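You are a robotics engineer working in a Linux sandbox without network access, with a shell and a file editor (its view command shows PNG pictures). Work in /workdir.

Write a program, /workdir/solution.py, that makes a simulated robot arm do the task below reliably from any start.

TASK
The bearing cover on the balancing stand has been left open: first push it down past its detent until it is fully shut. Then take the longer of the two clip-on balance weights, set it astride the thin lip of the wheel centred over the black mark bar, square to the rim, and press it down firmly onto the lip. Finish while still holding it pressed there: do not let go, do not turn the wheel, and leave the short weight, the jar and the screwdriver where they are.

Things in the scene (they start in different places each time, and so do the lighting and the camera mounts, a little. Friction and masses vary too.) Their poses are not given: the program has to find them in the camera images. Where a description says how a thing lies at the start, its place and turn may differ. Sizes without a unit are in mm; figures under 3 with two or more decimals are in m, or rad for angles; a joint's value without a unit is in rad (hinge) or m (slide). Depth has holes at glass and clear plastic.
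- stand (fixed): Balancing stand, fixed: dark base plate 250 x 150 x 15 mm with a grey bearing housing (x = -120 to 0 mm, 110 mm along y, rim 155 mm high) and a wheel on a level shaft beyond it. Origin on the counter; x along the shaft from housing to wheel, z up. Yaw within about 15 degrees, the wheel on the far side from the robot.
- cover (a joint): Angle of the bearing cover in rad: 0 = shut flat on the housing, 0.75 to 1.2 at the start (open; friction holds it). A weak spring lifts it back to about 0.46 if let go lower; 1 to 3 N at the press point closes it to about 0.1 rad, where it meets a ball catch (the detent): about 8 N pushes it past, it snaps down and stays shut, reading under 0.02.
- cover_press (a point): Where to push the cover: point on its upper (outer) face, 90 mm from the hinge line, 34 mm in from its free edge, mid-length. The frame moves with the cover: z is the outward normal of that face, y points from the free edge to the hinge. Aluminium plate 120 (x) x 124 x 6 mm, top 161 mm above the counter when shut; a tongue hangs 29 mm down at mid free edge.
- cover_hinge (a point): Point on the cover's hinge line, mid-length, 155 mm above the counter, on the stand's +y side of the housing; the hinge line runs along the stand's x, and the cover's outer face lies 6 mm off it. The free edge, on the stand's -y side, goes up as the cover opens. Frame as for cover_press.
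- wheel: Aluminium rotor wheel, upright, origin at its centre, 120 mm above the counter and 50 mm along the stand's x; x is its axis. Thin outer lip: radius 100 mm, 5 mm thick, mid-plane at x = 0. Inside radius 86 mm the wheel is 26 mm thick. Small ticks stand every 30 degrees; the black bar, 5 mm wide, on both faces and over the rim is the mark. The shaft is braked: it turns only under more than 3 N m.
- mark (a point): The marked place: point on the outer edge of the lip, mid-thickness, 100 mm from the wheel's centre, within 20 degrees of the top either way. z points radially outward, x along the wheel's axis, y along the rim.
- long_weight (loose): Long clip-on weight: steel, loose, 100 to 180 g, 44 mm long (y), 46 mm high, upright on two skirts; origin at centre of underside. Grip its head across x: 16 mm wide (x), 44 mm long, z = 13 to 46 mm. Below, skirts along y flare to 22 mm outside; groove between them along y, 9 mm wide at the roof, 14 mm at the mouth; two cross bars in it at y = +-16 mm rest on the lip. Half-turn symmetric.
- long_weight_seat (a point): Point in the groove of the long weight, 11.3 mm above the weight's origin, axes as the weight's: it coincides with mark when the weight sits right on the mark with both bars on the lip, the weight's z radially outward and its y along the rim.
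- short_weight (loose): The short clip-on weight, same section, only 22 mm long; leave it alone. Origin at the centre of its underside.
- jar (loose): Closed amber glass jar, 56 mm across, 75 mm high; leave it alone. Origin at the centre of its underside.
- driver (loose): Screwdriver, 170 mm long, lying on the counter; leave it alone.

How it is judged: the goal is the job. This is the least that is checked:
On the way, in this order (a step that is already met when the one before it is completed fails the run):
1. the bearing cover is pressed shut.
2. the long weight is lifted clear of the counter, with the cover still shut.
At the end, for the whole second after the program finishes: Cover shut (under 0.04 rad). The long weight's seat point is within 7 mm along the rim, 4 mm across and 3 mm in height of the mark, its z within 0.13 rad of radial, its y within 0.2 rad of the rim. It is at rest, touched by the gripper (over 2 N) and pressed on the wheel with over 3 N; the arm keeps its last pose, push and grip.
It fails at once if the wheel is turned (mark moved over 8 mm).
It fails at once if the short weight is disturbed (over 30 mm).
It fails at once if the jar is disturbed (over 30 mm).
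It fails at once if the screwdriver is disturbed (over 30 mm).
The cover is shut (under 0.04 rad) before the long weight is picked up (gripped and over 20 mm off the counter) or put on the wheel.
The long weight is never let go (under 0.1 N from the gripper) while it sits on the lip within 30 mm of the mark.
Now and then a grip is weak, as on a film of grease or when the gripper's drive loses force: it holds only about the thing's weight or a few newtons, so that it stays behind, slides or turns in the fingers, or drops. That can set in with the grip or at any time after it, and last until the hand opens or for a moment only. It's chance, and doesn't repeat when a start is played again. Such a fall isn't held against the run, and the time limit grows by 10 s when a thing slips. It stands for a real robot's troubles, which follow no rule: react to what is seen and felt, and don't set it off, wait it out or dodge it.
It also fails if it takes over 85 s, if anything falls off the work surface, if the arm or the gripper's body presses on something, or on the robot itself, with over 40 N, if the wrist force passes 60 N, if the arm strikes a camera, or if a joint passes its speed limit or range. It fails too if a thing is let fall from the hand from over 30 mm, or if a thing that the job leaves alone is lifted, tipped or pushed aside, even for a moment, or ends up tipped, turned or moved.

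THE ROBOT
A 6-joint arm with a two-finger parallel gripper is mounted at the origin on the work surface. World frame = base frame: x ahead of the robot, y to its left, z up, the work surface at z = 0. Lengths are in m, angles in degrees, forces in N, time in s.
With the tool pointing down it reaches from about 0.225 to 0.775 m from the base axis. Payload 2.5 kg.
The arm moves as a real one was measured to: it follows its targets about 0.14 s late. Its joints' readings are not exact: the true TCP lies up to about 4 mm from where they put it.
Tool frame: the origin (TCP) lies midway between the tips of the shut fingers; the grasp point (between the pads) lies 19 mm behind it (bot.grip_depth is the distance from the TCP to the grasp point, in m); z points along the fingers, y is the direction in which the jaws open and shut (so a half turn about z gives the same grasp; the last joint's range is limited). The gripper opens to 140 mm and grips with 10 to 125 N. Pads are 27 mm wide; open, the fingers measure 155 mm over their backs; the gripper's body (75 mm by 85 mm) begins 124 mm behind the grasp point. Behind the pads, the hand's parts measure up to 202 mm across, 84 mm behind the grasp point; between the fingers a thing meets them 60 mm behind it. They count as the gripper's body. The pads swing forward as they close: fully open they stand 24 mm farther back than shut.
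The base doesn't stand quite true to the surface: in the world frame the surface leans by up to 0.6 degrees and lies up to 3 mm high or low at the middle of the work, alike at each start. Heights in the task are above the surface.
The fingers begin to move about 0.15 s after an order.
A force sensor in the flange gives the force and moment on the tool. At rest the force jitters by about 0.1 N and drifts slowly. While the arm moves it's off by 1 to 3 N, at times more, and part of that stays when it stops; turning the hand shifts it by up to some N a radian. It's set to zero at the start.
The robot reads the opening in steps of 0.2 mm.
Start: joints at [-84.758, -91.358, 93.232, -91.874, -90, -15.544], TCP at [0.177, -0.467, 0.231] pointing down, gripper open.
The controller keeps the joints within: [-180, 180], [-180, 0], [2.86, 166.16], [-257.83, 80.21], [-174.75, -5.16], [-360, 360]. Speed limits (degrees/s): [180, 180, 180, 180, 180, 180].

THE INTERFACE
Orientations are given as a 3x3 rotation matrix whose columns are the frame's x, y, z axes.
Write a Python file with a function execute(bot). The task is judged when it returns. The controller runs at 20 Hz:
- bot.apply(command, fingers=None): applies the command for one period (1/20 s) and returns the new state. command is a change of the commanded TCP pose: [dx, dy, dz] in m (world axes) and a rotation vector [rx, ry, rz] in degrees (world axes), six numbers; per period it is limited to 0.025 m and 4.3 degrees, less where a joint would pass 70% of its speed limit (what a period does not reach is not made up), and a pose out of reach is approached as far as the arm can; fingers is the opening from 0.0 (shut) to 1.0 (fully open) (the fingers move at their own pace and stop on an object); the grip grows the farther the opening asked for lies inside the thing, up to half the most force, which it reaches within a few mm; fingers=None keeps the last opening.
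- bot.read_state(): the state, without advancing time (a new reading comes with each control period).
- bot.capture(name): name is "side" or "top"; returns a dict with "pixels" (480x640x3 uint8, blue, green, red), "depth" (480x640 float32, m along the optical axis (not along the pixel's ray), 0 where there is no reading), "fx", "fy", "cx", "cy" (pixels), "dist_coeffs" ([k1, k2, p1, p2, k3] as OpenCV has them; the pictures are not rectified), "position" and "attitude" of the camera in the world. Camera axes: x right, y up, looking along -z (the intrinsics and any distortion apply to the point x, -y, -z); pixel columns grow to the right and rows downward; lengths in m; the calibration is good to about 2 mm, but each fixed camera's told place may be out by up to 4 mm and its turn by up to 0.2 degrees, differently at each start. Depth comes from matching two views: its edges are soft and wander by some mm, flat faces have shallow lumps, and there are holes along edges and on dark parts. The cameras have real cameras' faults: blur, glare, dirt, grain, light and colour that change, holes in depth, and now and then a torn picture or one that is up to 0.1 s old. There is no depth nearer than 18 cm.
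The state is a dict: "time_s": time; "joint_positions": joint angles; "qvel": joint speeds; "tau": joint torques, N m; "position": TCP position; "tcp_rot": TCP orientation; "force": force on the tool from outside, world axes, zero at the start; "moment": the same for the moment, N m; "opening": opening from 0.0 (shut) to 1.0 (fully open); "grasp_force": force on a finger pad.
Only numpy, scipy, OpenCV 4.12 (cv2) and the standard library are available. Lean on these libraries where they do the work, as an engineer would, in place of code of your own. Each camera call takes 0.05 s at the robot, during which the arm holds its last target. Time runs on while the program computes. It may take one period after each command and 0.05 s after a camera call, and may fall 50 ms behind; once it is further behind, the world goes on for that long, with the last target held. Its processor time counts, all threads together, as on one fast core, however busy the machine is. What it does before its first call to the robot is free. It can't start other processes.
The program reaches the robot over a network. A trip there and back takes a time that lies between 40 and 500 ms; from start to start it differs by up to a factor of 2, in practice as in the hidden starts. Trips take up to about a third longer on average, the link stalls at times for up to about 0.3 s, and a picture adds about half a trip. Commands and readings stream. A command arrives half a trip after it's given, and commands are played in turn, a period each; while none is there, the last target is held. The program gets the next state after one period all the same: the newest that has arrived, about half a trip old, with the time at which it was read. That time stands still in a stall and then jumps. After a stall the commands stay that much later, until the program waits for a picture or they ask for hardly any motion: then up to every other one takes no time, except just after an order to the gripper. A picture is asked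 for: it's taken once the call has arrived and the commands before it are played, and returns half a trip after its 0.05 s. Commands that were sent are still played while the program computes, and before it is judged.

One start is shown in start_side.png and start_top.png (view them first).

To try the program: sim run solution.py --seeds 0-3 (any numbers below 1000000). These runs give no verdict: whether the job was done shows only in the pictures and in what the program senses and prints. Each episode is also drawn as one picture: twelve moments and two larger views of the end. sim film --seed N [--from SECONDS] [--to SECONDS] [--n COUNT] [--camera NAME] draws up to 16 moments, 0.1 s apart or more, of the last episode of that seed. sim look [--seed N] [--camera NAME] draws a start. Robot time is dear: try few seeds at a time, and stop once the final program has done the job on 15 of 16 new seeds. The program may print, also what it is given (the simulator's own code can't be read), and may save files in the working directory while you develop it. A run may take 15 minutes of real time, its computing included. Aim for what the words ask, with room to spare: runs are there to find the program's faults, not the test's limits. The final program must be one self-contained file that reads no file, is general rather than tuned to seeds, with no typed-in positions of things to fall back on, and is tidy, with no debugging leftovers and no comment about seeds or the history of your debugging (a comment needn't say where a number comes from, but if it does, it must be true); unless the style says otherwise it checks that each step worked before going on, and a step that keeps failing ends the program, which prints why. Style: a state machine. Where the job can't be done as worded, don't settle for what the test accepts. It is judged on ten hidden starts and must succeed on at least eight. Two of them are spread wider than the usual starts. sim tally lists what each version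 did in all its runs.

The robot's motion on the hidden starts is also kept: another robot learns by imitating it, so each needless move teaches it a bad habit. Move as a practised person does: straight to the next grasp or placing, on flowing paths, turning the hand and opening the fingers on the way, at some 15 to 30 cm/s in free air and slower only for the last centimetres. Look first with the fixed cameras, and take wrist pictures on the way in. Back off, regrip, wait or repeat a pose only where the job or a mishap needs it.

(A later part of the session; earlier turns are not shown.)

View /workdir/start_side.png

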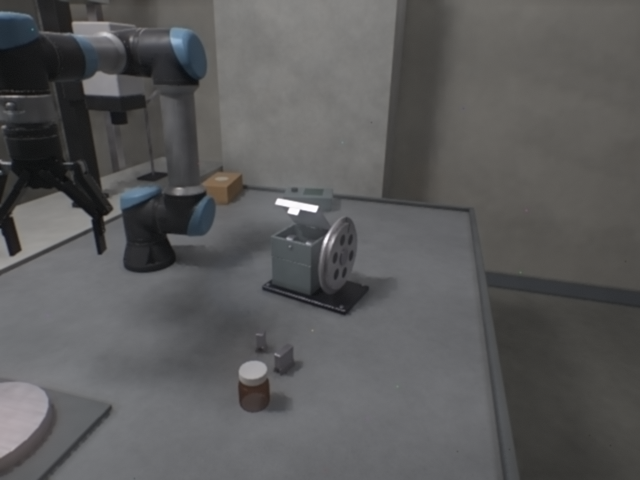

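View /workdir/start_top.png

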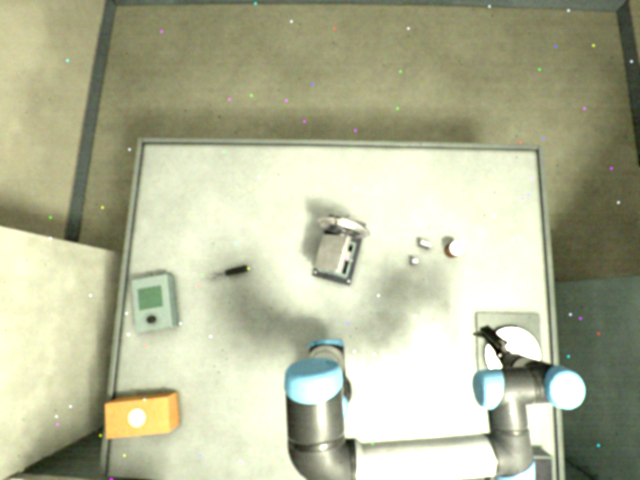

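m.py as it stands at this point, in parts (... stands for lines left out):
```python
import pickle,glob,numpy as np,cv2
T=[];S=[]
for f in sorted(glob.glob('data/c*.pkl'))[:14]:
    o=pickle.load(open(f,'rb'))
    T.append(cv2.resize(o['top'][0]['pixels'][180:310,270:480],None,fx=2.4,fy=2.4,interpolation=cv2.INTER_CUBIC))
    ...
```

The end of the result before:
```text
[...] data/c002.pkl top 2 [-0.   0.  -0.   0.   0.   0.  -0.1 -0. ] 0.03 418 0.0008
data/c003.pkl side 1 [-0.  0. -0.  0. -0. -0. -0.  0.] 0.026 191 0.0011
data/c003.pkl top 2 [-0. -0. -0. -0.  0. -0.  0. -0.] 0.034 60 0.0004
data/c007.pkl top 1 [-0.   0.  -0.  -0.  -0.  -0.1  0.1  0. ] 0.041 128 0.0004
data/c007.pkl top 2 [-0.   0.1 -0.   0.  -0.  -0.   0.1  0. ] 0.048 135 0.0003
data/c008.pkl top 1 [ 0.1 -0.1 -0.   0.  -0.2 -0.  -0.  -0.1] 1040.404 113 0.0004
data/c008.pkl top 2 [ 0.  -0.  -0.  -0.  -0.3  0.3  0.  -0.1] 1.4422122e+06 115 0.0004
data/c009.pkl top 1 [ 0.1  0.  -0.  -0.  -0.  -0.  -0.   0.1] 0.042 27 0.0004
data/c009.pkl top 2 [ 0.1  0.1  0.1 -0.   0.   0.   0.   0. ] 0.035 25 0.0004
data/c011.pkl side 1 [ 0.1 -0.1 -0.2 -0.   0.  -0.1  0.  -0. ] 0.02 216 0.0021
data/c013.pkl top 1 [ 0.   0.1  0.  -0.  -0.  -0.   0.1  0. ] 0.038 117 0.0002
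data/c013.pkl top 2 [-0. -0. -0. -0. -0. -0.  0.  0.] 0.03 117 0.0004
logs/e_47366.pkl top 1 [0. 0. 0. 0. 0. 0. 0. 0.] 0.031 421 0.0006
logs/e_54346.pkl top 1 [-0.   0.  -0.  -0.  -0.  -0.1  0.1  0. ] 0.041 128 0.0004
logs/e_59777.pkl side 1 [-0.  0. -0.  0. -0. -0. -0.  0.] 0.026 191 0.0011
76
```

```bash
cd /workdir; cat > solution.py <<'EOF'
"""Shut the bearing cover, then hold the long balance weight pressed on the wheel's mark.

The fixed cameras find the stand, the mark and the weight. While the hand presses the cover it is
measured against the stand, by touch and in the side picture, which takes out most of the error
between cameras and arm. The weight is then centred on the rim by feel.

Lengths are in m, angles in rad. Poses are (rotation, translation) in the counter frame: the world
frame levelled so that the counter is z = 0.
"""
from collections import Counter
from itertools import product

import cv2
import numpy as np
from scipy import ndimage
from scipy.interpolate import BSpline
from scipy.optimize import least_squares
from scipy.spatial.transform import Rotation

cv2.setNumThreads(1)

X, Y, Z = np.eye(3)
SIGNS = np.array(list(product((-1, 1), repeat=3)))
MID = np.array([0.5, 0.0, 0.0])              # middle of the arm's working range

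# The stand, in its own frame.
HINGE = np.array([-0.060, 0.059, 0.155])
COVER_TOP = np.array([-0.060, -0.003, 0.161])
HUB = np.array([0.050, 0.0, 0.120])
RIM = 0.100

# The weight, in its own frame.
WEIGHT_MID = np.array([0.0, 0.0, 0.023])
WEIGHT_CORNERS = WEIGHT_MID + SIGNS * [0.011, 0.022, 0.023]
SEAT = 0.0113                                # height of the seat point
TIPS = 0.016                                 # height of the finger tips in the working grip
GRIP = np.array([[0, -1, 0], [-1, 0, 0], [0, 0, -1.0]])      # tool axes in that grip

# The hand. One shut finger as bars in the tool's y-z plane: from, to, thickness, width.
FINGER = np.array([[2.2, 0, 2.2, -38, 4.4, 27], [5, -38, 5, -73, 10, 22], [7, -73, 12, -157, 6, 31],
                   [23, -74, 50, -162, 7, 25], [5, -72, 18, -77, 10, 27]]) / 1000
PAD_HALF = 0.0135
WRIST_RADIUS = 0.0367                        # as the side camera's depth shows it
STROKE = 0.140
SPARE = 0.028                                # opening beyond the width to be gripped
SQUEEZE = 0.0023                             # a firm grip reads this much under the width
FIRM = 35.0                                  # N on a pad; a sound grip gives about 62

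DT = 0.05
SPEED, ACCELERATION, TURN_RATE = 0.28, 0.6, 1.25
TRIES = 6


class Failure(Exception):
    """The job cannot go on; the message says why."""


# ---------------------------------------------------------------- geometry

def rot(vector):
    return Rotation.from_rotvec(vector).as_matrix()


def rotvec(R):
    return Rotation.from_matrix(R).as_rotvec()


def norm(v):
    return np.linalg.norm(v, axis=-1)


def unit(v):
    return v / norm(v)


def planar(x):
    """The pose of something standing at x[0], x[1] with yaw x[2]."""
    return rot(x[2] * Z), np.array([x[0], x[1], 0.0])


def solid(excess):
    """Signed distance to a box or cylinder, from the excess over each of its half sizes."""
    return norm(np.maximum(excess, 0)) + np.minimum(excess.max(-1), 0)


def hit_box(o, d, lo, hi):
    """Depth at which rays from o along d (3 x n) meet a box; inf where they miss it."""
    a, b = (lo - o)[:, None] / d, (hi - o)[:, None] / d
    near, far = np.minimum(a, b).max(0), np.maximum(a, b).min(0)
    return np.where(near < far, near, np.inf)


def hit_bar(o, d, a, b, thickness, width):
    """The same for a bar from point a to point b whose width lies along the axis normal to both."""
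    along = unit(b - a)
    flat = unit(np.cross(a, b)) if norm(np.cross(a, b)) > 0 else X
    axes = np.array([flat, np.cross(along, flat), along])
    return hit_box(axes @ (o - a), axes @ d, (-width / 2, -thickness / 2, 0), (width / 2, thickness / 2, norm(b - a)))


def hit_disc(o, d, x0, x1, radius):
    """The same for a disc on the stand's shaft."""
    oy, oz = o[1:] - HUB[1:]
    A, B = d[1] ** 2 + d[2] ** 2, oy * d[1] + oz * d[2]
    D = B * B - A * (oy * oy + oz * oz - radius * radius)
    root = np.sqrt(np.maximum(D, 0))
    a, b = (x0 - o[0]) / d[0], (x1 - o[0]) / d[0]
    near = np.maximum((-B - root) / A, np.minimum(a, b))
    far = np.minimum((-B + root) / A, np.maximum(a, b))
    return np.where((D > 0) & (near < far), near, np.inf)


def stand_distance(x, points):
    """Signed distance to the stand; x is its place, yaw and cover angle."""
    R, t = planar(x)
    p = (points - t) @ R
    cover = (p - HINGE) @ rot(-x[3] * X)
    wheel = np.stack([abs(p[..., 0] - HUB[0]), norm(p[..., 1:] - HUB[1:])], -1)
    return np.minimum.reduce([solid(abs(p - [-0.015, 0, 0]) - [0.125, 0.075, 0.015]),
                              solid(abs(p - [-0.060, 0, 0]) - [0.060, 0.055, 0.155]),
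                              solid(abs(cover - [0, -0.062, 0.003]) - [0.060, 0.062, 0.003]),
                              solid(wheel - [0.0025, RIM]), solid(wheel - [0.013, 0.086])])


def hand_points(gap):
    """Points on the outline of the hand, in the tool frame."""
    z = np.linspace(0, -0.24, 16)
    half_x = np.interp(-z, [0.070, 0.080, 0.135, 0.145], [PAD_HALF, 0.018, 0.018, 0.038])
    half_y = np.interp(-z, [0.030, 0.065, 0.078, 0.170, 0.200],
                       [gap / 2 + 0.007, gap / 2 + 0.011, gap / 2 + 0.028, gap / 4 + 0.065, 0.043])
    return np.vstack([np.c_[a * half_x, b * half_y, z] for a, b in product((-1, 0, 1), (-1, 1))])


def wrist_points(R, p):
    """Centres of the arm's three wrist housings when the tool is at this pose."""
    centre = p - 0.3436 * R[:, 2]
    heading = np.arctan2(centre[1], centre[0]) - np.arcsin(0.1333 / max(norm(centre[:2]), 0.14))
    left = rot(heading * Z) @ Y
    inner = centre + 0.0997 * unit(np.cross(left, R[:, 2]))
    return np.array([centre, inner, inner - 0.1333 * left])


# ---------------------------------------------------------------- cameras and models

class Camera:
    """A fixed camera, with its pose in the counter frame and the mean of its latest pictures."""

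    def __init__(self, shots):
        shot = shots[0]
        self.K = np.array([[shot["fx"], 0, shot["cx"]], [0, shot["fy"], shot["cy"]], [0, 0, 1]])
        self.dist = shot["dist_coeffs"]
        self.R, self.t = shot["attitude"], shot["position"]
        v, u = np.indices(shot["depth"].shape, np.float32)
        n = cv2.undistortPoints(np.dstack([u, v]).reshape(-1, 1, 2), self.K, self.dist).reshape(u.shape + (2,))
        self.rays = np.dstack([n[..., 0], -n[..., 1], -np.ones_like(u)])
        self.load(shots)
        self.plane = self.fit_counter()
        level = rot([-self.plane[1], self.plane[0], 0])
        self.R, self.t = level @ self.R, level @ (self.t - MID - self.plane[2] * Z) + MID

    def load(self, shots):
        depths = np.array([s["depth"] for s in shots])
        count = (depths > 0).sum(0)
        self.depth = depths.sum(0) / np.maximum(count, 1)
        self.valid = 2 * count >= len(shots)
        # The darkest colour channel is the last to saturate and hides most hot pixels.
        darkest = [np.minimum.reduce(cv2.split(s["pixels"])) for s in shots]
        self.shade = np.log(np.mean(darkest, 0, np.float32) + 10)

    def cloud(self, window=np.s_[:, :]):
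        return (self.rays[window] * self.depth[window][..., None]) @ self.R.T + self.t

    def fit_counter(self):
        """Slope along x, slope along y and height of the counter at MID."""
        p = self.cloud()[self.valid][::3] - MID
        p = p[(abs(p) < [0.3, 0.45, 0.02]).all(1)]
        A, keep = np.c_[p[:, :2], np.ones(len(p))], slice(None)
        for _ in range(4):
            plane = np.linalg.lstsq(A[keep], p[keep, 2], rcond=None)[0]
            error = p[:, 2] - A @ plane
            keep = abs(error) < 2.5 * error[keep].std()
        return plane

    def project(self, p):
        q = (np.reshape(p, (-1, 3)) - self.t) @ self.R * [1, -1, -1]
        uv = cv2.projectPoints(q, np.zeros(3), np.zeros(3), self.K, self.dist)[0]
        return uv.reshape(np.shape(p)[:-1] + (2,))

    def window(self, centre, half):
        """The part of the picture that shows a box."""
        uv = self.project(centre + SIGNS * half).astype(int)
        size = np.array(self.depth.shape[::-1])
        (u0, v0), (u1, v1) = np.clip(uv.min(0) - 2, 0, size - 4), np.clip(uv.max(0) + 3, 4, size)
        return np.s_[v0:v1, u0:u1]

    def shade_at(self, p):
        uv = self.project(p).astype(np.float32)
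        return cv2.remap(self.shade, uv[..., 0], uv[..., 1], cv2.INTER_CUBIC)


class Patch:
    """Part of a depth picture, against which models are ray-cast at twice its resolution."""

    def __init__(self, camera, centre, half):
        self.window = camera.window(centre, half)
        self.depth, self.valid = camera.depth[self.window], camera.valid[self.window]
        rays = cv2.resize(camera.rays[self.window], None, fx=2, fy=2)
        self.shape, self.eye = rays.shape[:2], camera.t
        self.d = camera.R @ rays.reshape(-1, 3).T
        self.background = -self.eye[2] / self.d[2]

    def rays(self, R, t):
        return R.T @ (self.eye - t), R.T @ self.d

    def soften(self, values):
        """Blur a rendering as the camera does and bring it to the camera's resolution."""
        blurred = cv2.GaussianBlur(values.reshape(self.shape), (0, 0), 2.0)
        return cv2.resize(blurred, self.depth.shape[::-1], interpolation=cv2.INTER_AREA)


def render_stand(patch, x):
    o, d = patch.rays(*planar(x))
    housing = hit_box(o, d, (-0.120, -0.055, 0), (0, 0.055, 0.155))
    mouth = o[:, None] + d * (0.155 - o[2]) / d[2]
    hollow = (abs(mouth[0] + 0.060) < 0.054) & (abs(mouth[1]) < 0.049)
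    walls = [(corner - o)[:, None] / d[:, hollow] for corner in ((-0.114, -0.049, 0.1), (-0.006, 0.049, 0.2))]
    housing[hollow] = np.maximum(*walls).min(0)
    swing = rot(x[3] * X)
    cover = swing @ (o - HINGE), swing @ d
    return np.minimum.reduce([
        patch.background, housing, hit_box(o, d, (-0.140, -0.075, 0), (0.110, 0.075, 0.015)),
        hit_disc(o, d, 0.0475, 0.0525, RIM), hit_disc(o, d, 0.037, 0.063, 0.086),
        hit_disc(o, d, -0.120, 0.050, 0.012), hit_disc(o, d, 0.030, 0.070, 0.018),
        hit_box(*cover, (-0.060, -0.124, 0), (0.060, 0, 0.006)),
        hit_box(*cover, (-0.060, -0.124, -0.013), (0.060, -0.120, 0)),
        hit_box(*cover, (-0.015, -0.124, -0.029), (0.015, -0.120, 0))])


def render_weight(patch, R, t, length=0.044):
    o, d = patch.rays(R, t)
    parts = [patch.background, hit_box(o, d, (-0.008, -length / 2, 0.012), (0.008, length / 2, 0.046))]
    for side in (-1, 1):
        flare = rot(0.2 * side * Y)
        parts.append(hit_box(flare @ (o - side * 0.009 * X), flare @ d,
                             (-0.002, -length / 2, 0), (0.002, length / 2, 0.013)))
    return np.minimum.reduce(parts)


def render_fingers(patch, R, p):
    """Silhouette of the shut fingers."""
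    o, d = patch.rays(R, p)
    seen = np.zeros(d.shape[1], bool)
    for (y0, z0, y1, z1, thickness, width), side in product(FINGER, (-1, 1)):
        start, span = np.array([0, side * y0, z0]), np.array([0, side * (y1 - y0), z1 - z0])
        axes = np.array([X, np.cross(unit(span), X), unit(span)])
        half = np.array([width, thickness, norm(span)]) / 2
        seen |= np.isfinite(hit_box(axes @ (o - start - span / 2), axes @ d, -half, half))
    return seen.astype(np.float32)


def misfit(patches, render, *args):
    """Robust measure of how badly a rendering explains the measured depth."""
    return sum(np.log1p(((p.depth - p.soften(render(p, *args)))[p.valid] / 0.01) ** 2).sum() for p in patches)


def fit_depth(patches, render, x, steps, rounds=6):
    """Refine the parameters x of a rendering by Gauss-Newton, trusting depth less along its edges."""
    x = np.array(x, float)
    for i in range(rounds):
        if i % 3 == 0:
            J = np.vstack([np.stack([p.soften(render(p, x + e) - render(p, x - e))[p.valid] / 2
                                     for e in np.diag(steps)], 1) for p in patches])
        error, sigma = [], []
        for p in patches:
            model = p.soften(render(p, x))
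            slope = cv2.dilate(np.hypot(*np.gradient(model)), np.ones((3, 3)))
            error.append((p.depth - model)[p.valid])
            sigma.append(np.hypot(0.003, 0.6 * slope)[p.valid])
        error, sigma = np.concatenate(error), np.concatenate(sigma)
        A = J.T / (sigma ** 2 + (error / 2.5) ** 2)
        x += steps * np.linalg.solve(A @ J + 0.05 * np.eye(len(x)), A @ error)
    return x


def blobs(camera, points, mask, smallest, largest):
    """The points of each connected part of a mask that has a fitting size and is within reach."""
    labels, _ = ndimage.label(mask)
    for k, window in enumerate(ndimage.find_objects(labels), 1):
        p = points[window][(labels[window] == k) & camera.valid[window]]
        if smallest <= len(p) <= largest and 0.22 < norm(p.mean(0)[:2]) < 0.82:
            yield p


# ---------------------------------------------------------------- the scene

class Scene:
    """What the cameras tell of the stand, the mark, the long weight and the other things."""

    def __init__(self, shots):
        self.cameras = self.side, self.top = Camera(shots["side"]), Camera(shots["top"])
        self.stand = self.find_stand()
        self.R, self.t = planar(self.stand)
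        self.mark, self.mark_contrast = self.find_mark()
        self.weight, self.others = self.find_things()
        self.first_depths = [camera.depth for camera in self.cameras]
        self.first_cover = self.stand[3]

    def at(self, p):
        """From the stand's frame to the counter frame."""
        return np.asarray(p) @ self.R.T + self.t

    def on_rim(self, angle):
        """Pose of the weight when seated at this angle from the top of the wheel."""
        R = self.R @ rot(-angle * X)
        return R, self.at(HUB) + (RIM - SEAT) * R[:, 2]

    def support(self, p):
        """Height of the level surface under a point: shut cover, base plate or counter."""
        x, y, z = np.moveaxis((p - self.t) @ self.R, -1, 0)
        cover = (abs(x - COVER_TOP[0]) < 0.065) & (abs(y - COVER_TOP[1]) < 0.067) & (z > 0.15)
        plate = (abs(x + 0.015) < 0.125) & (abs(y) < 0.075)
        return np.select([cover, plate], [COVER_TOP[2], 0.015], 0.0)

    def distance(self, points):
        """Signed distance to the nearest thing that must not be touched."""
        gaps = [solid(np.stack([norm(points[..., :2] - centre) - radius, points[..., 2] - height], -1))
                for centre, radius, height in self.others]
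        return np.minimum.reduce([stand_distance(self.stand, points), *gaps])

    def find_stand(self):
        """Fit the stand in each camera, then shift both cameras so that they agree on it."""
        clouds = [camera.cloud() for camera in self.cameras]
        tall = self.top.valid & (abs(clouds[1] - MID - [0.05, 0, 0.2]) < [0.32, 0.45, 0.1]).all(-1)
        if tall.sum() < 300:
            raise Failure("the stand is not in view")
        labels, _ = ndimage.label(ndimage.binary_dilation(tall))
        c = clouds[1][tall & (labels == np.bincount(labels[tall]).argmax())].mean(0)
        points = np.vstack([P[camera.valid & (norm(P[..., :2] - c[:2]) < 0.17) & (abs(P[..., 2] - 0.165) < 0.135)][::k]
                            for camera, P, k in zip(self.cameras, clouds, (12, 4))])
        fits = [least_squares(stand_distance, [c[0] + 0.02, c[1], yaw, 0.95], args=(points,), loss="cauchy",
                              f_scale=0.006, x_scale=[0.01, 0.01, 0.1, 0.1], max_nfev=25,
                              bounds=([-2, -2, -1, 0], [2, 2, 1, 1.5])) for yaw in (-0.25, 0.25)]
        x = min(fits, key=lambda fit: fit.cost).x
        poses = [fit_depth([Patch(camera, [x[0] - 0.015, x[1], 0.135], [0.135, 0.11, 0.135])], render_stand, x,
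                           [0.0015, 0.0015, 0.015, 0.02]) for camera in self.cameras]
        if (abs(poses[0] - poses[1]) > [0.02, 0.02, 0.07, 0.15]).any():
            raise Failure("the cameras disagree about the stand")
        x = np.mean(poses, 0)
        for camera, pose in zip(self.cameras, poses):
            camera.t = camera.t + np.r_[(x - pose)[:2], 0]
        return x

    def find_mark(self):
        """Angle of the black bar from the top of the wheel, and the contrast it is seen with."""
        def on_wheel(x, r, a):
            return self.at(HUB + np.stack(np.broadcast_arrays(x, r * np.sin(a), r * np.cos(a)), -1))

        def dark_line(camera, face):
            x, r = np.array([[0, 2.5, 2.5, 6, 10, 13, 13], [100, 95, 88, 86, 86, 84, 76]])[..., None] / 1000
            left, mid, right = (camera.shade_at(on_wheel(face * x, r, angles + k * 0.0055 / r)) for k in (-1, 0, 1))
            return ((left + right) / 2 - mid).mean(0)

        angles = np.radians(np.arange(-25, 25.1, 0.25))
        score = dark_line(self.top, -1) + dark_line(self.side, 1) / 2

        # The bar lies midway between two of the wheel's six holes, which glare does not hide.
        ring = np.radians(np.arange(0, 360, 5.0))
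        dx, dz = np.mgrid[-3:3.1:0.5, -3:3.1].reshape(2, -1, 1) / 1000
        shade = self.side.shade_at(on_wheel(0.013 + dx, 0.050, ring) + dz[..., None] * Z)
        wave = (shade * np.exp(6j * ring)).mean(1)
        best = abs(wave).argmax()
        between_holes = np.angle(wave[best]) / 6
        if abs(wave[best]) * 2 ** 0.5 > 0.8 * shade[best].std() and abs(between_holes) < angles[-1]:
            score[abs(angles - between_holes) > 0.04] = -np.inf
            return 0.65 * between_holes + 0.35 * angles[score.argmax()], max(2 * abs(wave[best]), score.max())
        return angles[score.argmax()], score.max()

    def find_things(self):
        """Pose of the long weight, and a cylinder (centre, radius, height) round each other thing."""
        P = self.top.cloud()
        raised = cv2.GaussianBlur(np.where(self.top.valid, P[..., 2], 0), (0, 0), 0.8) > 0.014
        things, candidates = [], []
        for p in blobs(self.top, P, raised, 15, 400):
            height = np.percentile(p[:, 2], 90)
            crown = p[p[:, 2] > 0.7 * height, :2]
            centre = crown.mean(0)
            if height > 0.1 or stand_distance(self.stand, np.r_[centre, 0.01]) < 0.01:
                continue
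            things.append((centre, np.percentile(norm(crown - centre), 95) + 0.004, height + 0.005))
            if len(p) < 170 and 0.033 < height < 0.056:
                across = np.linalg.eigh(np.cov(p[:, :2].T))[1][:, 0]
                guess = [*centre, np.arctan2(across[1], across[0])]
                patches = [Patch(camera, [*centre, 0.023], [0.027, 0.027, 0.023]) for camera in self.cameras]
                (x, as_long), (_, as_short) = (self.fit_standing(patches, guess, length) for length in (0.044, 0.022))
                candidates.append((as_long / as_short, len(things) - 1, x))
        if not candidates or min(candidates)[0] > 1:
            raise Failure("the long weight is not in view")
        _, index, x = min(candidates)
        del things[index]
        return planar(x), things

    @staticmethod
    def fit_standing(patches, guess, length):
        def render(patch, x):
            return render_weight(patch, *planar(x), length)
        x = fit_depth(patches, render, guess, [0.0015, 0.0015, 0.07])
        return x, misfit(patches, render, x)

    def cover_looks_shut(self):
        edge = [Patch(self.side, self.at([-0.060, -0.060, 0.160]), [0.045, 0.020, 0.020])]
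        shut, at_detent = (misfit(edge, render_stand, np.r_[self.stand[:3], angle]) for angle in (0, 0.09))
        return shut < at_detent

    def hand_error(self, R, p):
        """How far, on the level, the shut hand is seen from the given pose; None if it is not seen."""
        side = self.side
        patch = Patch(side, p - 0.07 * R[:, 2], [0.060, 0.020, 0.066])
        rows, columns = patch.window
        picture = side.shade[rows.start - 4:rows.stop + 4, columns.start - 6:columns.stop + 6]
        outline = -patch.soften(render_fingers(patch, R, p))
        match = cv2.matchTemplate(*(cv2.Sobel(a, cv2.CV_32F, 1, 0) for a in (picture, outline)), cv2.TM_CCORR_NORMED)
        _, quality, _, (u, v) = cv2.minMaxLoc(cv2.resize(match, None, fx=11, fy=11, interpolation=cv2.INTER_LANCZOS4))
        if quality < 0.45:
            return None
        shift = side.R @ [(u - 5) / 11 - 6, 4 - (v - 5) / 11, 0] * ((side.t - p) @ side.R[:, 2]) / side.K[0, 0]
        away = unit((p - side.t) * [1, 1, 0])
        right = np.cross(away, Z)
        error = (shift @ right) * right

        # The fingers are too thin for depth: the range is taken from the round wrist above them.
        window = side.window(p - 0.265 * R[:, 2], [0.04, 0.04, 0.06])
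        q = side.cloud(window)[side.valid[window]] - p - error
        behind = -q @ R[:, 2]
        q += behind[:, None] * R[:, 2]
        front = (abs(behind - 0.265) < 0.06) & (abs(behind - 0.246) > 0.012) & (abs(q @ right) < 0.02) & (norm(q) < 0.06)
        if front.sum() > 50:
            error += np.median(q[front] @ away + np.sqrt(WRIST_RADIUS ** 2 - (q[front] @ right) ** 2)) * away
        return error

    def search_weight(self):
        """The ways the weight may be lying after a mishap, likeliest first; empty if it is not seen."""
        spots = []
        for camera, first in zip(self.cameras, self.first_depths):
            P, empty = camera.cloud(), self.empty_depth(camera, first)
            down = -camera.rays @ camera.R[2]
            edges = cv2.dilate(np.hypot(*np.gradient(empty)), np.ones((3, 3)))
            rise = np.where(camera.valid, (empty - camera.depth - edges) * down, 0).clip(0, 0.02)
            low = (P[..., 2] < self.support(P) + 0.055) | (self.rim_distance(P) < 0.04)
            for p in blobs(camera, P, low & (cv2.GaussianBlur(rise, (0, 0), 1.0) > 0.007), 20, 1500):
                c = np.median(p, 0)
                if all(norm(c[:2] - centre) > radius for centre, radius, _ in self.others):
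                    spots.append((len(p), c))
        best_gain, best_poses = 60.0, []
        for _, c in sorted(spots, key=lambda spot: -spot[0])[:4]:
            gain, poses = self.resting_poses(c)
            if gain > best_gain:
                best_gain, best_poses = gain, poses
        return best_poses

    def rim_distance(self, p):
        """Distance to the upper part of the wheel's lip."""
        q = (p - self.at(HUB)) @ self.R
        return np.where(q[..., 2] > 0.08, np.hypot(q[..., 0], norm(q[..., 1:]) - RIM), np.inf)

    def empty_depth(self, camera, first):
        """The first depth picture as it would be with the cover shut and the weight gone."""
        empty = first.copy()
        patch = Patch(camera, self.at([-0.060, 0, 0.21]), [0.09, 0.09, 0.08])
        changes = [(patch, render_stand(patch, np.r_[self.stand[:3], self.first_cover]), render_stand(patch, self.stand))]
        patch = Patch(camera, self.weight[1] + WEIGHT_MID, [0.035] * 3)
        changes.append((patch, render_weight(patch, *self.weight), patch.background))
        for patch, before, after in changes:
            changed = ndimage.binary_dilation(patch.soften(abs(before - after)) > 0.002, iterations=2)
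            empty[patch.window][changed] = patch.soften(after)[changed]
        return empty

    def resting_poses(self, c):
        """How much a weight near c improves the fit to the pictures, and its poses, likeliest first."""
        astride = self.rim_distance(c) < 0.04
        floor = c[2] - 0.025 if astride else self.support(c)
        patches = [Patch(camera, [c[0], c[1], floor + 0.023], [0.042, 0.042, 0.025]) for camera in self.cameras]
        for camera, patch in zip(self.cameras, patches):
            patch.background = render_stand(patch, self.stand)
            patch.valid = patch.valid & (camera.cloud(patch.window)[..., 2] < floor + 0.06)

        def fit(pose, guesses, steps):
            def render(patch, x):
                return render_weight(patch, *pose(x))
            x = fit_depth(patches, render, min(guesses, key=lambda g: misfit(patches, render, g)), steps)
            return misfit(patches, render, x), x, pose(x)

        def resting(tilt, height):
            def pose(x):
                R = rot(x[2] * Z) @ rot(tilt)
                return R, [x[0], x[1], floor + height] - R @ WEIGHT_MID
            return pose

        if astride:
            fits = [fit(lambda x: self.on_rim(x[0]), np.arange(-0.6, 0.61, 0.05)[:, None], [0.015])]
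        else:
            steps, yaws = [0.0015, 0.0015, 0.07], np.arange(8) * np.pi / 8
            on_end, on_side = resting(np.pi / 2 * X, 0.022), resting(1.636 * Y, 0.0095)
            standing = fit(resting(0 * Z, 0.023), [[c[0], c[1], yaw] for yaw in yaws], steps)
            lying = fit(on_side, [[c[0], c[1], yaw / 2] for yaw in yaws], steps)
            if standing[0] < lying[0]:
                fits, others = [standing], [(resting(np.pi * X, 0.023), 0), (on_end, 0), (on_end, 2)]
            else:
                fits, others = [lying], [(on_side, 1), (on_side, 2), (on_side, 3)]
            fits += [fit(pose, [fits[0][1] + quarters * np.pi / 2 * Z], steps) for pose, quarters in others]
        fits.sort(key=lambda f: f[0])
        return misfit(patches, lambda patch: patch.background) - fits[0][0], [f[2] for f in fits]


# ---------------------------------------------------------------- the arm

def joint_wrench(state):
    """Force and moment at the TCP (world axes) from the joint torques, up to a slowly varying bias.

    Unlike the flange sensor's, this moment is fine enough to tell where the weight bears on the lip.
    """
    R, o, axes, origins = rot(np.pi * Z), np.zeros(3), [], []
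    for q, d, a, twist in zip(np.radians(state["joint_positions"]), (0.1625, 0, 0, 0.1333, 0.0997, 0.0996),
                              (0, -0.425, -0.3922, 0, 0, 0), np.radians([90, 0, 0, 90, -90, 0])):
        axes.append(R[:, 2])
        origins.append(o)
        R = R @ rot(q * Z)
        o, R = o + R @ [a, 0, d], R @ rot(twist * X)
    axes, origins, tau = np.array(axes), np.array(origins), np.array(state["tau"])
    for k, (mass, at) in enumerate(zip((6.4, 1.4, 1.4, 0.2, 2.5), [*origins[2:], state["position"]]), 2):
        tau[:k] -= 9.81 * mass * np.cross(axes[:k], at - origins[:k])[:, 2]
    return -np.linalg.solve(np.hstack([np.cross(axes, state["position"] - origins), axes]), tau).reshape(2, 3)


class Path:
    """A smooth timed curve, guided by control points, with the hand turning on its middle part."""

    def __init__(self, points, R0, R1, end_speed=0.02):
        degree = min(3, len(points) - 1)
        knots = np.r_[[0] * degree, np.linspace(0, 1, len(points) - degree + 1), [1] * degree]
        curve = BSpline(knots, np.array(points), degree)(np.linspace(0, 1, 400))
        arc = np.r_[0, np.cumsum(norm(np.diff(curve, axis=0)) + 1e-9)]
        s = arc[-1] * (1 - np.cos(np.linspace(0, np.pi, 120))) / 2
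        self.points = np.stack([np.interp(s, arc, c) for c in curve.T], 1)
        self.R0, self.turn = R0, rotvec(R1 @ R0.T)
        begin, end = min(0.03, 0.15 * s[-1]), s[-1] - min(0.04, 0.2 * s[-1])
        self.turned = np.interp(s, [begin, end], [0, 1])
        self.turned = ndimage.gaussian_filter1d(self.turned, 3, mode="nearest")
        bend = ndimage.median_filter(norm(np.gradient(np.gradient(self.points, s, axis=0), s, axis=0)), 3)
        spin = norm(self.turn) * np.gradient(self.turned, s)
        v = np.minimum.reduce([np.sqrt(1.0 / (bend + 1e-6)), TURN_RATE / (spin + 1e-6), end_speed + 3 * (s[-1] - s)])
        v = np.r_[0, np.minimum(v[1:], SPEED)]
        v = np.sqrt((v ** 2 + 2 * ACCELERATION * abs(s[:, None] - s)).min(1))
        self.times = np.r_[0, np.cumsum(2 * np.diff(s) / (v[1:] + v[:-1]))]

    def pose(self, time):
        turned = np.interp(time, self.times, self.turned) if time < self.times[-1] else 1.0
        return rot(turned * self.turn) @ self.R0, np.array([np.interp(time, self.times, c) for c in self.points.T])


class Arm:
    """The robot in the counter frame. R and p are the commanded pose; readings come some 0.5 s late."""

    def __init__(self, bot, plane):
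        self.bot, self.state = bot, bot.read_state()
        self.tilt = rot([plane[1], -plane[0], 0])
        self.offset = MID - (MID + plane[2] * Z) @ self.tilt
        self.R, self.p = self.tilt.T @ self.state["tcp_rot"], self.tcp
        self.fresh = True                # the last period brought a new reading
        self.forces = []
        self.zero = np.zeros(3)
        self.held_gap, self.slipped = None, False

    @property
    def tcp(self):
        return self.state["position"] @ self.tilt + self.offset

    @property
    def force(self):
        return (self.state["force"] - self.zero) @ self.tilt

    @property
    def gap(self):
        return self.state["opening"] * STROKE

    @property
    def firm(self):
        return self.state["grasp_force"] > FIRM

    @property
    def empty(self):
        return self.gap < 0.008

    def correct(self, error):
        """Take note that the hand is really this far from where it was thought to be."""
        self.offset, self.p = self.offset + error, self.p + error

    def tare(self, readings=6):
        self.zero = np.median(self.forces[-readings:], 0)

    def step(self, p=None, R=None, gap=None):
        p, R = self.p if p is None else p, self.R if R is None else R
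        command = np.r_[self.tilt @ (p - self.p), np.degrees(self.tilt @ rotvec(R @ self.R.T))]
        state = self.bot.apply(command, None if gap is None else gap / STROKE)
        self.fresh = state["time_s"] > self.state["time_s"]
        self.state, self.p, self.R = state, p, R
        self.forces.append(state["force"])
        if self.held_gap is not None and (not self.firm or abs(self.gap - self.held_gap) > 0.0006):
            self.slipped = True

    def wait(self, done, seconds=2.0, gap=None):
        for _ in range(round(seconds / DT)):
            self.step(gap=gap)
            if done():
                return True
        return False

    def settle(self):
        self.wait(lambda: norm(self.tcp - self.p) < 0.001, 1.5)

    def follow(self, path, gap=None, stop=lambda: False):
        """Run along a path and set the fingers on the way. If stop() comes true, brake and return False."""
        time, rate = 0.0, 1.0
        while time < path.times[-1] and rate > 0:
            time += rate * DT
            R, p = path.pose(time)
            self.step(p, R, gap if time > min(0.25, path.times[-1] / 2) else None)
            if rate < 1 or stop():
                rate -= 0.125
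        return rate == 1

    def push(self, down, lead, shift=0.0):
        """One period of feeling forward: the target runs no more than lead ahead of the reported TCP.

        The arm is a spring of about 15 N/mm, so this bounds the force however late the readings are.
        """
        advance = 0.4 * ((self.tcp - self.p) @ down + lead)
        retreat = 0.0005 if -self.force @ down > 3 else 0.0
        self.step(self.p + shift + down * np.clip(advance, -retreat, 0.0006))

    def close(self):
        """Close the fingers and wait until they have come to rest."""
        gaps = [self.gap]

        def at_rest():
            if self.fresh:
                gaps.append(self.gap)
            return self.gap < gaps[0] - 0.004 and np.ptp(gaps[-2 if self.firm else -4:]) < 0.0003
        self.wait(at_rest, gap=0.0)
        self.held_gap, self.slipped = self.gap, False

    def open(self, gap):
        self.held_gap = None
        self.wait(lambda: self.gap > gap - 0.004, gap=gap)


# ---------------------------------------------------------------- the job

class Job:
    """The state machine. Each state is a method that returns the next state, or None at the end.

    survey -> shut_cover -> pick -> carry -> lower -> centre -> press
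    After a mishap: [set_down ->] find_weight -> pick.
    """

    def __init__(self, bot):
        self.bot = bot
        self.shots = {"side": [], "top": []}
        self.scene = self.arm = None
        self.rest_pose = None            # where the hand hides nothing from the cameras
        self.poses = []                  # how the weight may be lying, likeliest first
        self.release = None              # tool pose at which a fallen weight is to be stood up
        self.frame = self.seat = None    # the mark's axes, and the TCP with the weight seated there
        self.free_wrench = []            # joint wrenches with the weight hanging free over the lip
        self.centred = False

    def run(self):
        visits, state = Counter(), self.survey
        while state:
            name = state.__name__
            visits[name] += 1
            if visits[name] > TRIES:
                raise Failure(f"the step '{name}' has not worked in {TRIES} tries")
            state = state()

    # ---- looking

    def capture(self, shots, rounds):
        for _, name in product(range(rounds), shots):
            shots[name].append(self.bot.capture(name))
        return shots

    def survey(self):
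        self.capture(self.shots, 2)
        last_try = len(self.shots["top"]) >= 6
        try:
            self.scene = Scene(self.shots)
            if self.scene.mark_contrast < (0.01 if last_try else 0.06):
                raise Failure("the mark cannot be made out")
        except Failure:
            if last_try:
                raise
            return self.survey
        self.arm = Arm(self.bot, (self.scene.side.plane + self.scene.top.plane) / 2)
        self.rest_pose = self.arm.R, self.arm.p
        self.poses = [self.scene.weight]
        return self.shut_cover

    def find_weight(self):
        arm, scene = self.arm, self.scene
        arm.open(max(arm.gap, 0.016) + SPARE)
        self.release = None
        room = min(arm.p[2], scene.distance(arm.p))
        if room < 0.07:
            arm.follow(Path([arm.p, arm.p - (0.09 - room) * arm.R[:, 2]], arm.R, arm.R, end_speed=0.05))
        for out_of_the_way in (False, True):
            if out_of_the_way:
                self.travel(*self.rest_pose, arm.gap)
                arm.settle()
            for camera, shots in zip(scene.cameras, self.capture({"side": [], "top": []}, 2).values()):
                camera.load(shots)
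            self.poses = scene.search_weight()
            if self.poses:
                return self.pick
        raise Failure("the long weight was lost and is nowhere to be seen")

    # ---- moving

    def travel(self, R, p, gap=None, leave=None, arrive=None, held=False, end_speed=0.02, stop=lambda: False):
        """Go to a pose by the shortest arch that keeps clear, leaving and arriving along given directions."""
        arm = self.arm
        outline = hand_points(gap or arm.gap)
        if held:
            outline = np.vstack([outline, (WEIGHT_CORNERS - TIPS * Z) @ GRIP])
        a = arm.p if leave is None else arm.p + 0.05 * leave
        b = p if arrive is None else p + min(0.05, norm(p - a) / 2) * arrive
        arches = []
        for rise, inset in product((0, 0.025, 0.05, 0.09, 0.14), (0.3, 0.15, 0.0)):
            summit = max(a[2], b[2]) + rise
            knees = [end + inset * (other - end) for end, other in ((a, b), (b, a))]
            knees = [k + (summit - k[2]) * (1 - 2 * inset if rise == 0 else 1 - inset) * Z for k in knees]
            arches.append(np.array([arm.p, a, *knees, b, p]))
        best_margin, best_path = -np.inf, None
        for arch in sorted(arches, key=lambda points: norm(np.diff(points, axis=0)).sum()):
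            path = Path(arch, arm.R, R, end_speed)
            tcp, turned = path.points[::7], path.turned[::7]
            room = self.scene.distance(outline @ (rot(turned[:, None] * path.turn) @ arm.R).transpose(0, 2, 1)
                                       + tcp[:, None]).min(1)
            wanted = np.minimum(room[0] + 0.25 * norm(tcp - arm.p), room[-1] + 0.25 * norm(tcp - p)) - 0.002
            margin = (room - np.minimum(wanted, 0.025)).min()
            if margin > best_margin:
                best_margin, best_path = margin, path
            if margin >= 0:
                break
        return arm.follow(best_path, gap, stop)

    def facing(self, R):
        """Of a tool attitude and its half turn, the one nearer to the attitude used at the stand."""
        return R if R[:, 1] @ self.scene.R @ GRIP[:, 1] >= 0 else R @ rot(np.pi * Z)

    def clearance(self, R, p, gap):
        """Least distance of hand and wrist from the things around; negative if the pose will not do."""
        wrist = wrist_points(R, p)
        if norm(wrist[2] - 0.1625 * Z) > 0.79 or norm(wrist[0, :2]) < 0.26:
            return -1.0
        return min(self.scene.distance(hand_points(gap) @ R.T + p).min(),
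                   self.scene.distance(wrist).min() - 0.065, wrist[:, 2].min() - 0.075)

    # ---- the cover

    def shut_cover(self):
        arm, scene = self.arm, self.scene

        def tips_on_cover(angle, radius=0.090):
            return scene.at(HINGE + rot(-angle * X) @ [0, -radius, 0.006] + (PAD_HALF - 0.002) * Y)

        angle, shut = scene.stand[3], tips_on_cover(0)
        if angle > 0:
            behind = tips_on_cover(angle + 0.4, 0.110)
            over = np.r_[behind[:2], HINGE[2] + 0.124 * np.sin(angle) + 0.05]
            swing = [tips_on_cover(a) for a in np.linspace(angle + 0.1, 0.2, 5)]
            points = [arm.p, over + scene.R @ [0, -0.14, 0], over + scene.R @ [0, 0.02, 0], behind, *swing]
            arm.follow(Path([*points, shut + 0.009 * Z], arm.R, scene.R @ GRIP), gap=0.0)
            arm.tare(40)
            scene.stand[3] = 0.0

        # The detent gives way under about 8 N; only the shut cover bears twice that.
        while arm.force[2] < 16 or arm.tcp[2] > shut[2] + 0.010:
            if arm.tcp[2] < shut[2] - 0.010 or len(arm.forces) * DT > 30:
                raise Failure("the cover could not be felt to shut")
            arm.push(-Z, 0.0022)
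        pressed = arm.tcp
        arm.step(pressed - 0.0008 * Z)
        scene.side.load([self.bot.capture("side")])
        pressed = arm.tcp + (pressed[2] + 0.0005 - arm.tcp[2]) * Z
        error = scene.hand_error(arm.R, np.r_[pressed[:2], shut[2]])
        if error is None or not scene.cover_looks_shut():
            print("The picture does not confirm the shut cover; pressing again.")
            arm.wait(lambda: False, 0.3)
            return self.shut_cover
        arm.correct(error + (shut[2] - pressed[2]) * Z)
        print("The cover is shut.")
        return self.pick

    # ---- taking the weight

    def pick(self):
        arm = self.arm
        R, t = self.poses.pop(0)
        grasp, width, self.release = (self.facing(R @ GRIP), t + TIPS * R[:, 2]), 0.016, None
        if R[2, 2] < 0.8 or self.clearance(*grasp, width + SPARE) < 0:
            plan = self.plan_righting(R, t)
            if plan is None:
                if self.poses:
                    return self.pick
                raise Failure("the long weight lies where the hand cannot get at it")
            grasp, width, self.release = plan
        near = min(arm.p[2], self.scene.distance(arm.p)) < 0.04
        self.travel(*grasp, width + SPARE, leave=-arm.R[:, 2] if near else None, arrive=-grasp[0][:, 2])
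        for _ in range(3):
            arm.close()
            if arm.firm or arm.empty:
                break
            print("The grip is weak; gripping again.")
            arm.open(width + SPARE)
        if arm.firm and abs(arm.gap + SQUEEZE - width) < 0.0012:
            return self.carry if self.release is None else self.set_down
        print(f"The grip is not as expected (opening {1000 * arm.gap:.1f} mm).")
        if arm.empty or not self.poses:
            return self.find_weight
        arm.open(max(arm.gap, width) + SPARE)
        return self.pick

    def parking_places(self):
        """Free level places for the weight: where it stood at first, and the shut cover."""
        return self.scene.weight[1], self.scene.at(COVER_TOP)

    def plan_righting(self, R, t):
        """A leaning grasp, its width, and the tool pose that stands the weight up in a free place.

        The hand turns the weight by at most a right angle, so one that is upside down takes two goes.
        """
        mid, floor = t + R @ WEIGHT_MID, self.scene.support(t + R @ WEIGHT_MID)
        inverted = R[2, 2] < -0.8
        best_cost, best = np.inf, None
        for axis, width, aim in ((0, 0.022 if inverted else 0.016, 0.018 if inverted else 0.031), (1, 0.044, 0.020)):
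            if abs(R[2, axis]) > 0.3:
                continue
            jaw, target = unit(R[:, axis] * [1, 1, 0]), t + aim * R[:, 2]
            turns = (-np.pi / 2, np.pi / 2) if inverted else (np.arctan2(jaw @ np.cross(R[:, 2], Z), R[2, 2]),)
            for turn, lean in product(turns, np.radians(np.arange(-60, 61, 15))):
                last_lean = lean + turn
                if abs(last_lean) > 1.15:
                    continue
                along = rot(lean * jaw) @ -Z
                tool = self.facing(np.c_[np.cross(jaw, along), jaw, along])
                # The pads' corners stay off the surface and, when they grip the head, off the skirts.
                depth = min(0.012, (target[2] - floor - 0.003 - PAD_HALF * abs(np.sin(lean))) / np.cos(lean))
                if width == 0.016:
                    depth = min(depth, (aim - TIPS - PAD_HALF * abs(np.sin(last_lean))) / np.cos(last_lean))
                p = target + depth * along
                room = self.clearance(tool, p, width + SPARE)
                if room < 0.003:
                    continue
                for place, yaw in product(self.parking_places(), np.radians(np.arange(-180, 180, 30))):
                    T = rot(yaw * Z) @ rot(turn * jaw)
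                    if (T @ tool)[:, 1] @ self.scene.R @ GRIP[:, 1] < 0:
                        continue
                    height = -((WEIGHT_CORNERS - WEIGHT_MID) @ (T @ R)[2]).min()
                    release = T @ tool, place + height * Z + T @ (p - mid)
                    least = min(room, self.clearance(*release, width + SPARE))
                    cost = lean ** 2 + last_lean ** 2 + 0.2 * abs(yaw) + 3 * norm(place - mid) - 50 * min(least, 0.02)
                    if least > 0.003 and cost < best_cost:
                        best_cost, best = cost, ((tool, p), width, release)
        return best

    def set_down(self):
        """Stand the held weight on a free place, to take it afresh."""
        arm = self.arm
        if self.release is None:
            R, t = min((self.scene.weight, (self.scene.R, self.parking_places()[1])),
                       key=lambda pose: norm(pose[1] - arm.p))
            self.release = self.facing(R @ GRIP), t + TIPS * Z
        R, p = self.release
        # A weight that has slipped may hang lower by nearly the length of its head.
        slipped = arm.slipped
        near = min(arm.p[2], self.scene.distance(arm.p)) < 0.05 and norm((p - arm.p)[:2]) > 0.02
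        leave = -arm.R[:, 2] if self.scene.rim_distance(arm.p) < 0.05 else Z
        if not self.travel(R, p + (0.030 if slipped else 0.006) * Z, leave=leave if near else None, arrive=Z,
                           held=True, end_speed=0.008, stop=lambda: arm.empty or arm.slipped != slipped):
            return self.find_weight if arm.empty else self.set_down
        arm.tare()
        for _ in range(round(12 / DT)):
            if arm.force[2] > 6 or arm.tcp[2] < p[2] - 0.003 or arm.empty:
                break
            arm.push(-Z, 0.0028)
        arm.step(np.r_[arm.p[:2], max(arm.p[2], arm.tcp[2])])
        return self.find_weight

    # ---- seating the weight

    def carry(self):
        arm = self.arm
        self.frame, origin = self.scene.on_rim(self.scene.mark)
        radial = self.frame[:, 2]
        self.seat, self.centred = origin + TIPS * radial, False
        self.travel(self.frame @ GRIP, self.seat + (SEAT + 0.002) * radial, leave=-arm.R[:, 2], arrive=radial,
                    held=True, end_speed=0.007, stop=lambda: arm.slipped)
        arm.tare()
        return self.after_slip if arm.slipped else self.lower

    def after_slip(self):
        arm = self.arm
        print("The weight has slipped in the fingers.")
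        arm.settle()
        if arm.empty:
            return self.find_weight
        # A weak grip cannot lift the weight off the lip again, and must not leave it there.
        across, along, height = self.position()
        if not arm.firm and abs(across) < 0.006 and abs(along) < 0.012 and height < 0.035:
            return self.press
        return self.set_down

    def position(self):
        """The TCP from its seated place: across the lip, along the rim, and radially."""
        return (self.arm.tcp - self.seat) @ self.frame

    def load(self):
        return self.arm.force @ self.frame[:, 2]

    def wrench(self):
        return joint_wrench(self.arm.state) @ self.arm.tilt @ self.frame

    def bearing_point(self, wrenches):
        """Where the lip bears on the weight, across and along, from the middle of the hand."""
        force, moment = np.mean(wrenches, 0) - np.median(self.free_wrench[-20:], 0)
        return (np.array([-moment[1], moment[0]]) - (TIPS - SEAT) * force[:2]) / max(force[2], 3.0)

    def bear_down(self, lead, along=0.0):
        """One period of pushing towards the hub, giving way to the lip's sideways push on a skirt."""
        sideways = self.arm.force @ self.frame[:, 0]
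        give = 1.5e-5 * (sideways - np.clip(sideways, -2.5, 2.5)) * self.arm.fresh
        self.arm.push(-self.frame[:, 2], lead, self.frame @ [give, along, 0])

    def lower(self):
        """Feed the groove over the lip until a cross bar bears on it."""
        arm, blocked = self.arm, []
        self.free_wrench = [self.wrench()]
        for _ in range(round(12 / DT)):
            height = self.position()[2]
            if arm.slipped:
                return self.after_slip
            if height < -0.005:
                break
            if self.load() > 5 and height < 0.004:
                return self.centre
            if arm.fresh and self.load() > 5:
                blocked.append(self.wrench())
            elif arm.fresh and norm(arm.force) < 3:
                self.free_wrench.append(self.wrench())
                blocked.clear()
            if len(blocked) > 40:
                across = self.bearing_point(blocked[-15:])[0]
                if abs(across) < 0.004 or abs(height - SEAT) > 0.004:
                    break
                print("A skirt has landed on the lip; moving over.")
                arm.correct(-0.007 * np.sign(across) * self.frame[:, 0])
                over = self.seat + self.frame @ [0, 0, height + 0.003]
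                arm.follow(Path([arm.p, arm.p + 0.005 * self.frame[:, 2], over], arm.R, arm.R))
                arm.wait(lambda: norm(arm.tcp - arm.p) < 0.0005)
                return self.lower
            self.bear_down(0.001 if self.load() > 5 else np.interp(height, [0.002, 0.005], [0.0015, 0.0028]))
        print("The weight does not meet the lip as it should.")
        return self.set_down

    def centre(self):
        """Slide along the rim until both cross bars bear.

        The weight is held parallel to the mark's radius, so that happens only over the mark.
        """
        arm, wrenches, places, way = self.arm, [], [], 0.0
        for _ in range(round(10 / DT)):
            if arm.slipped:
                return self.after_slip
            if arm.fresh and self.load() > 3:
                wrenches.append(self.wrench())
                places.append(self.position()[1])
            target = (arm.p - self.seat) @ self.frame[:, 1]
            if len(wrenches) >= 8:
                bearing = self.bearing_point(wrenches[-5 if way else -8:])[1]
                if (way * bearing < 0) if way else (abs(bearing) < 0.004):
                    self.seat = self.seat + np.mean(places[-5:]) * self.frame[:, 1]
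                    self.centred = True
                    return self.press
                way = way or np.sign(bearing)
            if abs(target) > 0.014:
                break
            ahead = abs(target - self.position()[1])
            self.bear_down(0.00065 + 0.16 * ahead, way * 0.00015 * (ahead < 0.003))
        print("The weight does not come to rest on both cross bars.")
        return self.set_down

    def press(self):
        """Press until the load is firm and steady. Under a weak grip the finger tips bear on the skirts."""
        arm, loads, heights, lead = self.arm, [], [], 0.001
        for _ in range(round(20 / DT)):
            if arm.empty:
                return self.find_weight
            if arm.firm and not self.centred:
                return self.set_down
            height = self.position()[2]
            if arm.fresh:
                loads.append(self.load())
                heights.append(height)
            bottomed = (arm.p - self.seat) @ self.frame[:, 2] < 0.004 - TIPS
            if len(loads) >= 16 and np.ptp(heights[-10:]) < 0.00015:
                if min(loads[-10:]) > (3.5 if bottomed else 9):
                    print(f"The weight is pressed on the mark with {loads[-1]:.0f} N.")
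                    return None
                lead = min(lead + 0.00002, 0.002)
            target = (arm.p - self.seat) @ self.frame[:, 1]
            if bottomed:
                arm.step()
            else:
                self.bear_down(lead if arm.firm else 0.002, np.clip(-target, -0.0003, 0.0003))
        raise Failure("the grip is too weak to press the weight down")


def execute(bot):
    try:
        Job(bot).run()
    except Failure as failure:
        print(f"Stopped: {failure}.")
EOF
python3 - <<'EOF'
import re
s=open('/workdir/solution.py').read()
a=s.index('def hit_bar'); b=s.index('def hit_disc'); s=s[:a]+s[b:]
open('/workdir/solution.py','w').write(s)
EOF
cat > dev.py <<'EOF'

# ================= development harness (not part of the solution) =================
import pickle, time as _time
FAULT = globals().get('FAULT')
class Spy:
    def __init__(s,bot): s.bot=bot; s.log=[]; s.shots=[]; s.tag=''; s.job=None; s.n=0; s.done=False; s.f=None
    def read_state(s): return s.bot.read_state()
    def capture(s,n): c=s.bot.capture(n); s.shots.append((s.tag,n,len(s.log),c)); return c
    def apply(s,c,f=None):
        if f is not None: s.f=f
        if FAULT: f=FAULT(s,s.f)
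        st=s.bot.apply(c,f); a=s.job.arm
        s.log.append((s.tag,np.array(c),st,a.p.copy(),a.offset.copy())); return st
def _wrap(name):
    fn=getattr(Job,name)
    def w(self):
        b=self.bot; b.tag=name; b.n=0; t0=b.read_state()['time_s']
        r=fn(self); s=b.read_state(); x=''
        if name=='survey' and self.arm: sc=self.scene; x='stand %s mark %.1f (%.2f) w %s'%(sc.stand.round(3),np.degrees(sc.mark),sc.mark_contrast,sc.weight[1].round(3)); b.off0=self.arm.offset
        if name=='shut_cover': x='corr %s'%((self.arm.offset-b.off0)*1e3).round(1)
        if name=='pick': x='gap %.1f %s'%(self.arm.gap*1e3,'' if self.release is None else 'lean %.0f -> %.0f at %s'%(np.degrees(np.arccos(-self.arm.R[2,2])),np.degrees(np.arccos(-self.release[0][2,2])),self.release[1].round(3)))
        if name=='find_weight': x=str([(R[:,2].round(1).tolist(),R[2].round(1).tolist()) for R,t in self.poses])+str(self.poses[0][1].round(3))
        if name in('lower','centre','press'):
            R,o=self.scene.on_rim(self.scene.mark); x='pos %s F %s'%(((self.arm.tcp-o-TIPS*R[:,2])@R*1e3).round(1),(self.arm.force@R).round(1))
            if name=='press' and self.free_wrench: x+=' cop %s'%(self.bearing_point([joint_wrench(l[2])@self.arm.tilt@R for l in b.log[-10:]])*1e3).round(1)
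        print('  [%5.1f] %s %s'%(s['time_s'],name,x)); return r
    w.__name__=name; setattr(Job,name,w)
for _n in 'survey shut_cover pick carry lower centre press after_slip set_down find_weight'.split(): _wrap(_n)
def execute(bot):
    spy=Spy(bot); job=spy.job=Job(spy)
    try: job.run()
    except Failure as f: print('Stopped:',f)
    finally:
        for i in range(20): spy.tag='after'; spy.apply(np.zeros(6))
        if job.frame is not None: print('  after 1 s: load %.1f'%((spy.log[-1][2]['force']-job.arm.zero)@job.frame[:,2]))
        spy.tag='end'; spy.capture('side'); spy.capture('top')
        name='logs/r_%d.pkl'%int(job.scene.stand[0]*1e5); print(' ',name)
        pickle.dump(dict(log=spy.log,shots=spy.shots,frame=job.frame,seat=job.seat,tilt=job.arm.tilt,stand=job.scene.stand,mark=job.scene.mark),open(name,'wb'))
EOF
cat > t1.py <<'EOF'
import pickle,glob,time
from solution import *
np.set_printoptions(precision=3,suppress=True,linewidth=200)
for f in sorted(glob.glob('data/c*.pkl')):
    o=pickle.load(open(f,'rb')); t=time.time(); s=Scene({k:o[k][:2] for k in('side','top')}); t=time.time()-t
    class B:
        n=0
        def read_state(s): return o['state']
        def apply(s,c,f=None): s.n+=1; s.m=np.maximum(getattr(s,'m',0),[norm(c[:3])*20,norm(c[3:])]); return o['state']
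    j=Job(B()); j.scene=s; j.arm=Arm(j.bot,s.side.plane); s.stand[3]=0
    R,t_=s.weight; g=(j.facing(R@GRIP),t_+TIPS*Z)
    j.arm.R,j.arm.p=s.R@GRIP,s.at([-.06,-.02,.161]); t0=time.time(); j.travel(*g,.044,leave=Z,arrive=Z); t0=time.time()-t0; n1=j.bot.n
    F,og=s.on_rim(s.mark); t1=time.time(); j.travel(F@GRIP,og+F[:,2]*.029,.014,leave=Z,arrive=F[:,2],held=True,end_speed=.007); t1=time.time()-t1
    print(f[-7:-4],s.stand[:3],'%.1f %.2f'%(np.degrees(s.mark),s.mark_contrast),t_[:2],len(s.others),'clear %.3f'%j.clearance(*g,.044),'cpu %.2f %.3f %.3f'%(t,t0,t1),n1/20,(j.bot.n-n1)/20,j.bot.m)
for f in('54691','56453'):
    o=pickle.load(open(f'logs/e_{f}.pkl','rb')); s=Scene(o['sh']); e=o['pressed']; s.side.load([e['side']])
    class B:
        def read_state(s): return e['state']
    a=Arm(B(),(s.side.plane+s.top.plane)/2); t=time.time()
    print(s.hand_error(a.R,np.r_[a.p[:2],.161])*1e3,s.cover_looks_shut(),time.time()-t)
    edge = [Patch(s.side, s.at([-0.060, -0.060, 0.160]), [0.045, 0.020, 0.020])]
    print([misfit(edge, render_stand, np.r_[s.stand[:3], angle]) for angle in (0,.045, 0.09)])
EOF
OMP_NUM_THREADS=1 python3 t1.py
```

```text
000 [ 0.547 -0.049 -0.246] -16.7 0.51 [ 0.485 -0.221] 3 clear 0.038 cpu 0.54 0.007 0.005 2.1 2.35 [0.28  3.477]
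001 [0.565 0.044 0.217] 3.7 0.24 [ 0.394 -0.36 ] 4 clear 0.120 cpu 0.41 0.006 0.006 2.55 3.25 [0.28  2.295]
002 [ 0.474  0.136 -0.204] -9.1 0.43 [ 0.463 -0.398] 4 clear 0.046 cpu 0.40 0.006 0.007 3.0 3.35 [0.28  1.428]
003 [ 0.598  0.103 -0.213] 4.9 0.40 [ 0.555 -0.336] 5 clear 0.014 cpu 0.39 0.006 0.006 2.7 3.2 [0.28  2.595]
004 [0.586 0.086 0.032] 2.2 0.27 [ 0.49  -0.224] 3 clear 0.044 cpu 0.40 0.005 0.006 2.3 2.9 [0.28  3.192]
005 [ 0.633 -0.008 -0.103] 4.8 0.21 [ 0.516 -0.218] 4 clear 0.075 cpu 0.48 0.005 0.006 2.05 2.65 [0.28  3.327]
006 [ 0.508  0.007 -0.143] -14.9 0.37 [ 0.625 -0.288] 3 clear 0.116 cpu 0.45 0.008 0.006 2.5 2.65 [0.28  0.699]
007 [ 0.544  0.141 -0.064] -5.2 0.27 [ 0.568 -0.231] 4 clear 0.088 cpu 0.41 0.006 0.006 2.5 2.9 [0.28  3.035]
008 [0.572 0.07  0.146] 5.0 0.43 [ 0.566 -0.264] 3 clear 0.086 cpu 0.40 0.005 0.006 2.35 2.9 [0.28  1.071]
009 [0.559 0.066 0.14 ] -17.5 0.21 [ 0.617 -0.202] 3 clear 0.104 cpu 0.40 0.005 0.005 2.2 2.55 [0.28 1.39]
010 [ 0.619 -0.026 -0.175] 14.9 0.25 [ 0.538 -0.345] 4 clear 0.059 cpu 0.46 0.006 0.008 2.35 3.05 [0.28  0.587]
011 [ 0.52   0.015 -0.233] -17.4 0.36 [ 0.472 -0.214] 3 clear 0.075 cpu 0.41 0.005 0.005 2.25 2.55 [0.248 3.581]
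012 [ 0.423  0.239 -0.16 ] 11.2 0.46 [ 0.649 -0.233] 4 clear 0.178 cpu 0.38 0.008 0.006 3.15 3.4 [0.28  1.079]
013 [ 0.522  0.134 -0.108] -18.1 0.33 [ 0.46  -0.195] 4 clear 0.144 cpu 0.40 0.005 0.006 2.35 2.75 [0.28  3.512]
[ 1.677  0.8   -0.   ] True 0.006324052810668945
[np.float64(613.5376775480711), np.float64(966.1799413185732), np.float64(1524.0910779341295)]
[-1.009  1.357  0.   ] True 0.005002498626708984
[np.float64(432.8580514476381), np.float64(387.07404222862897), np.float64(714.2990637172469)]
```

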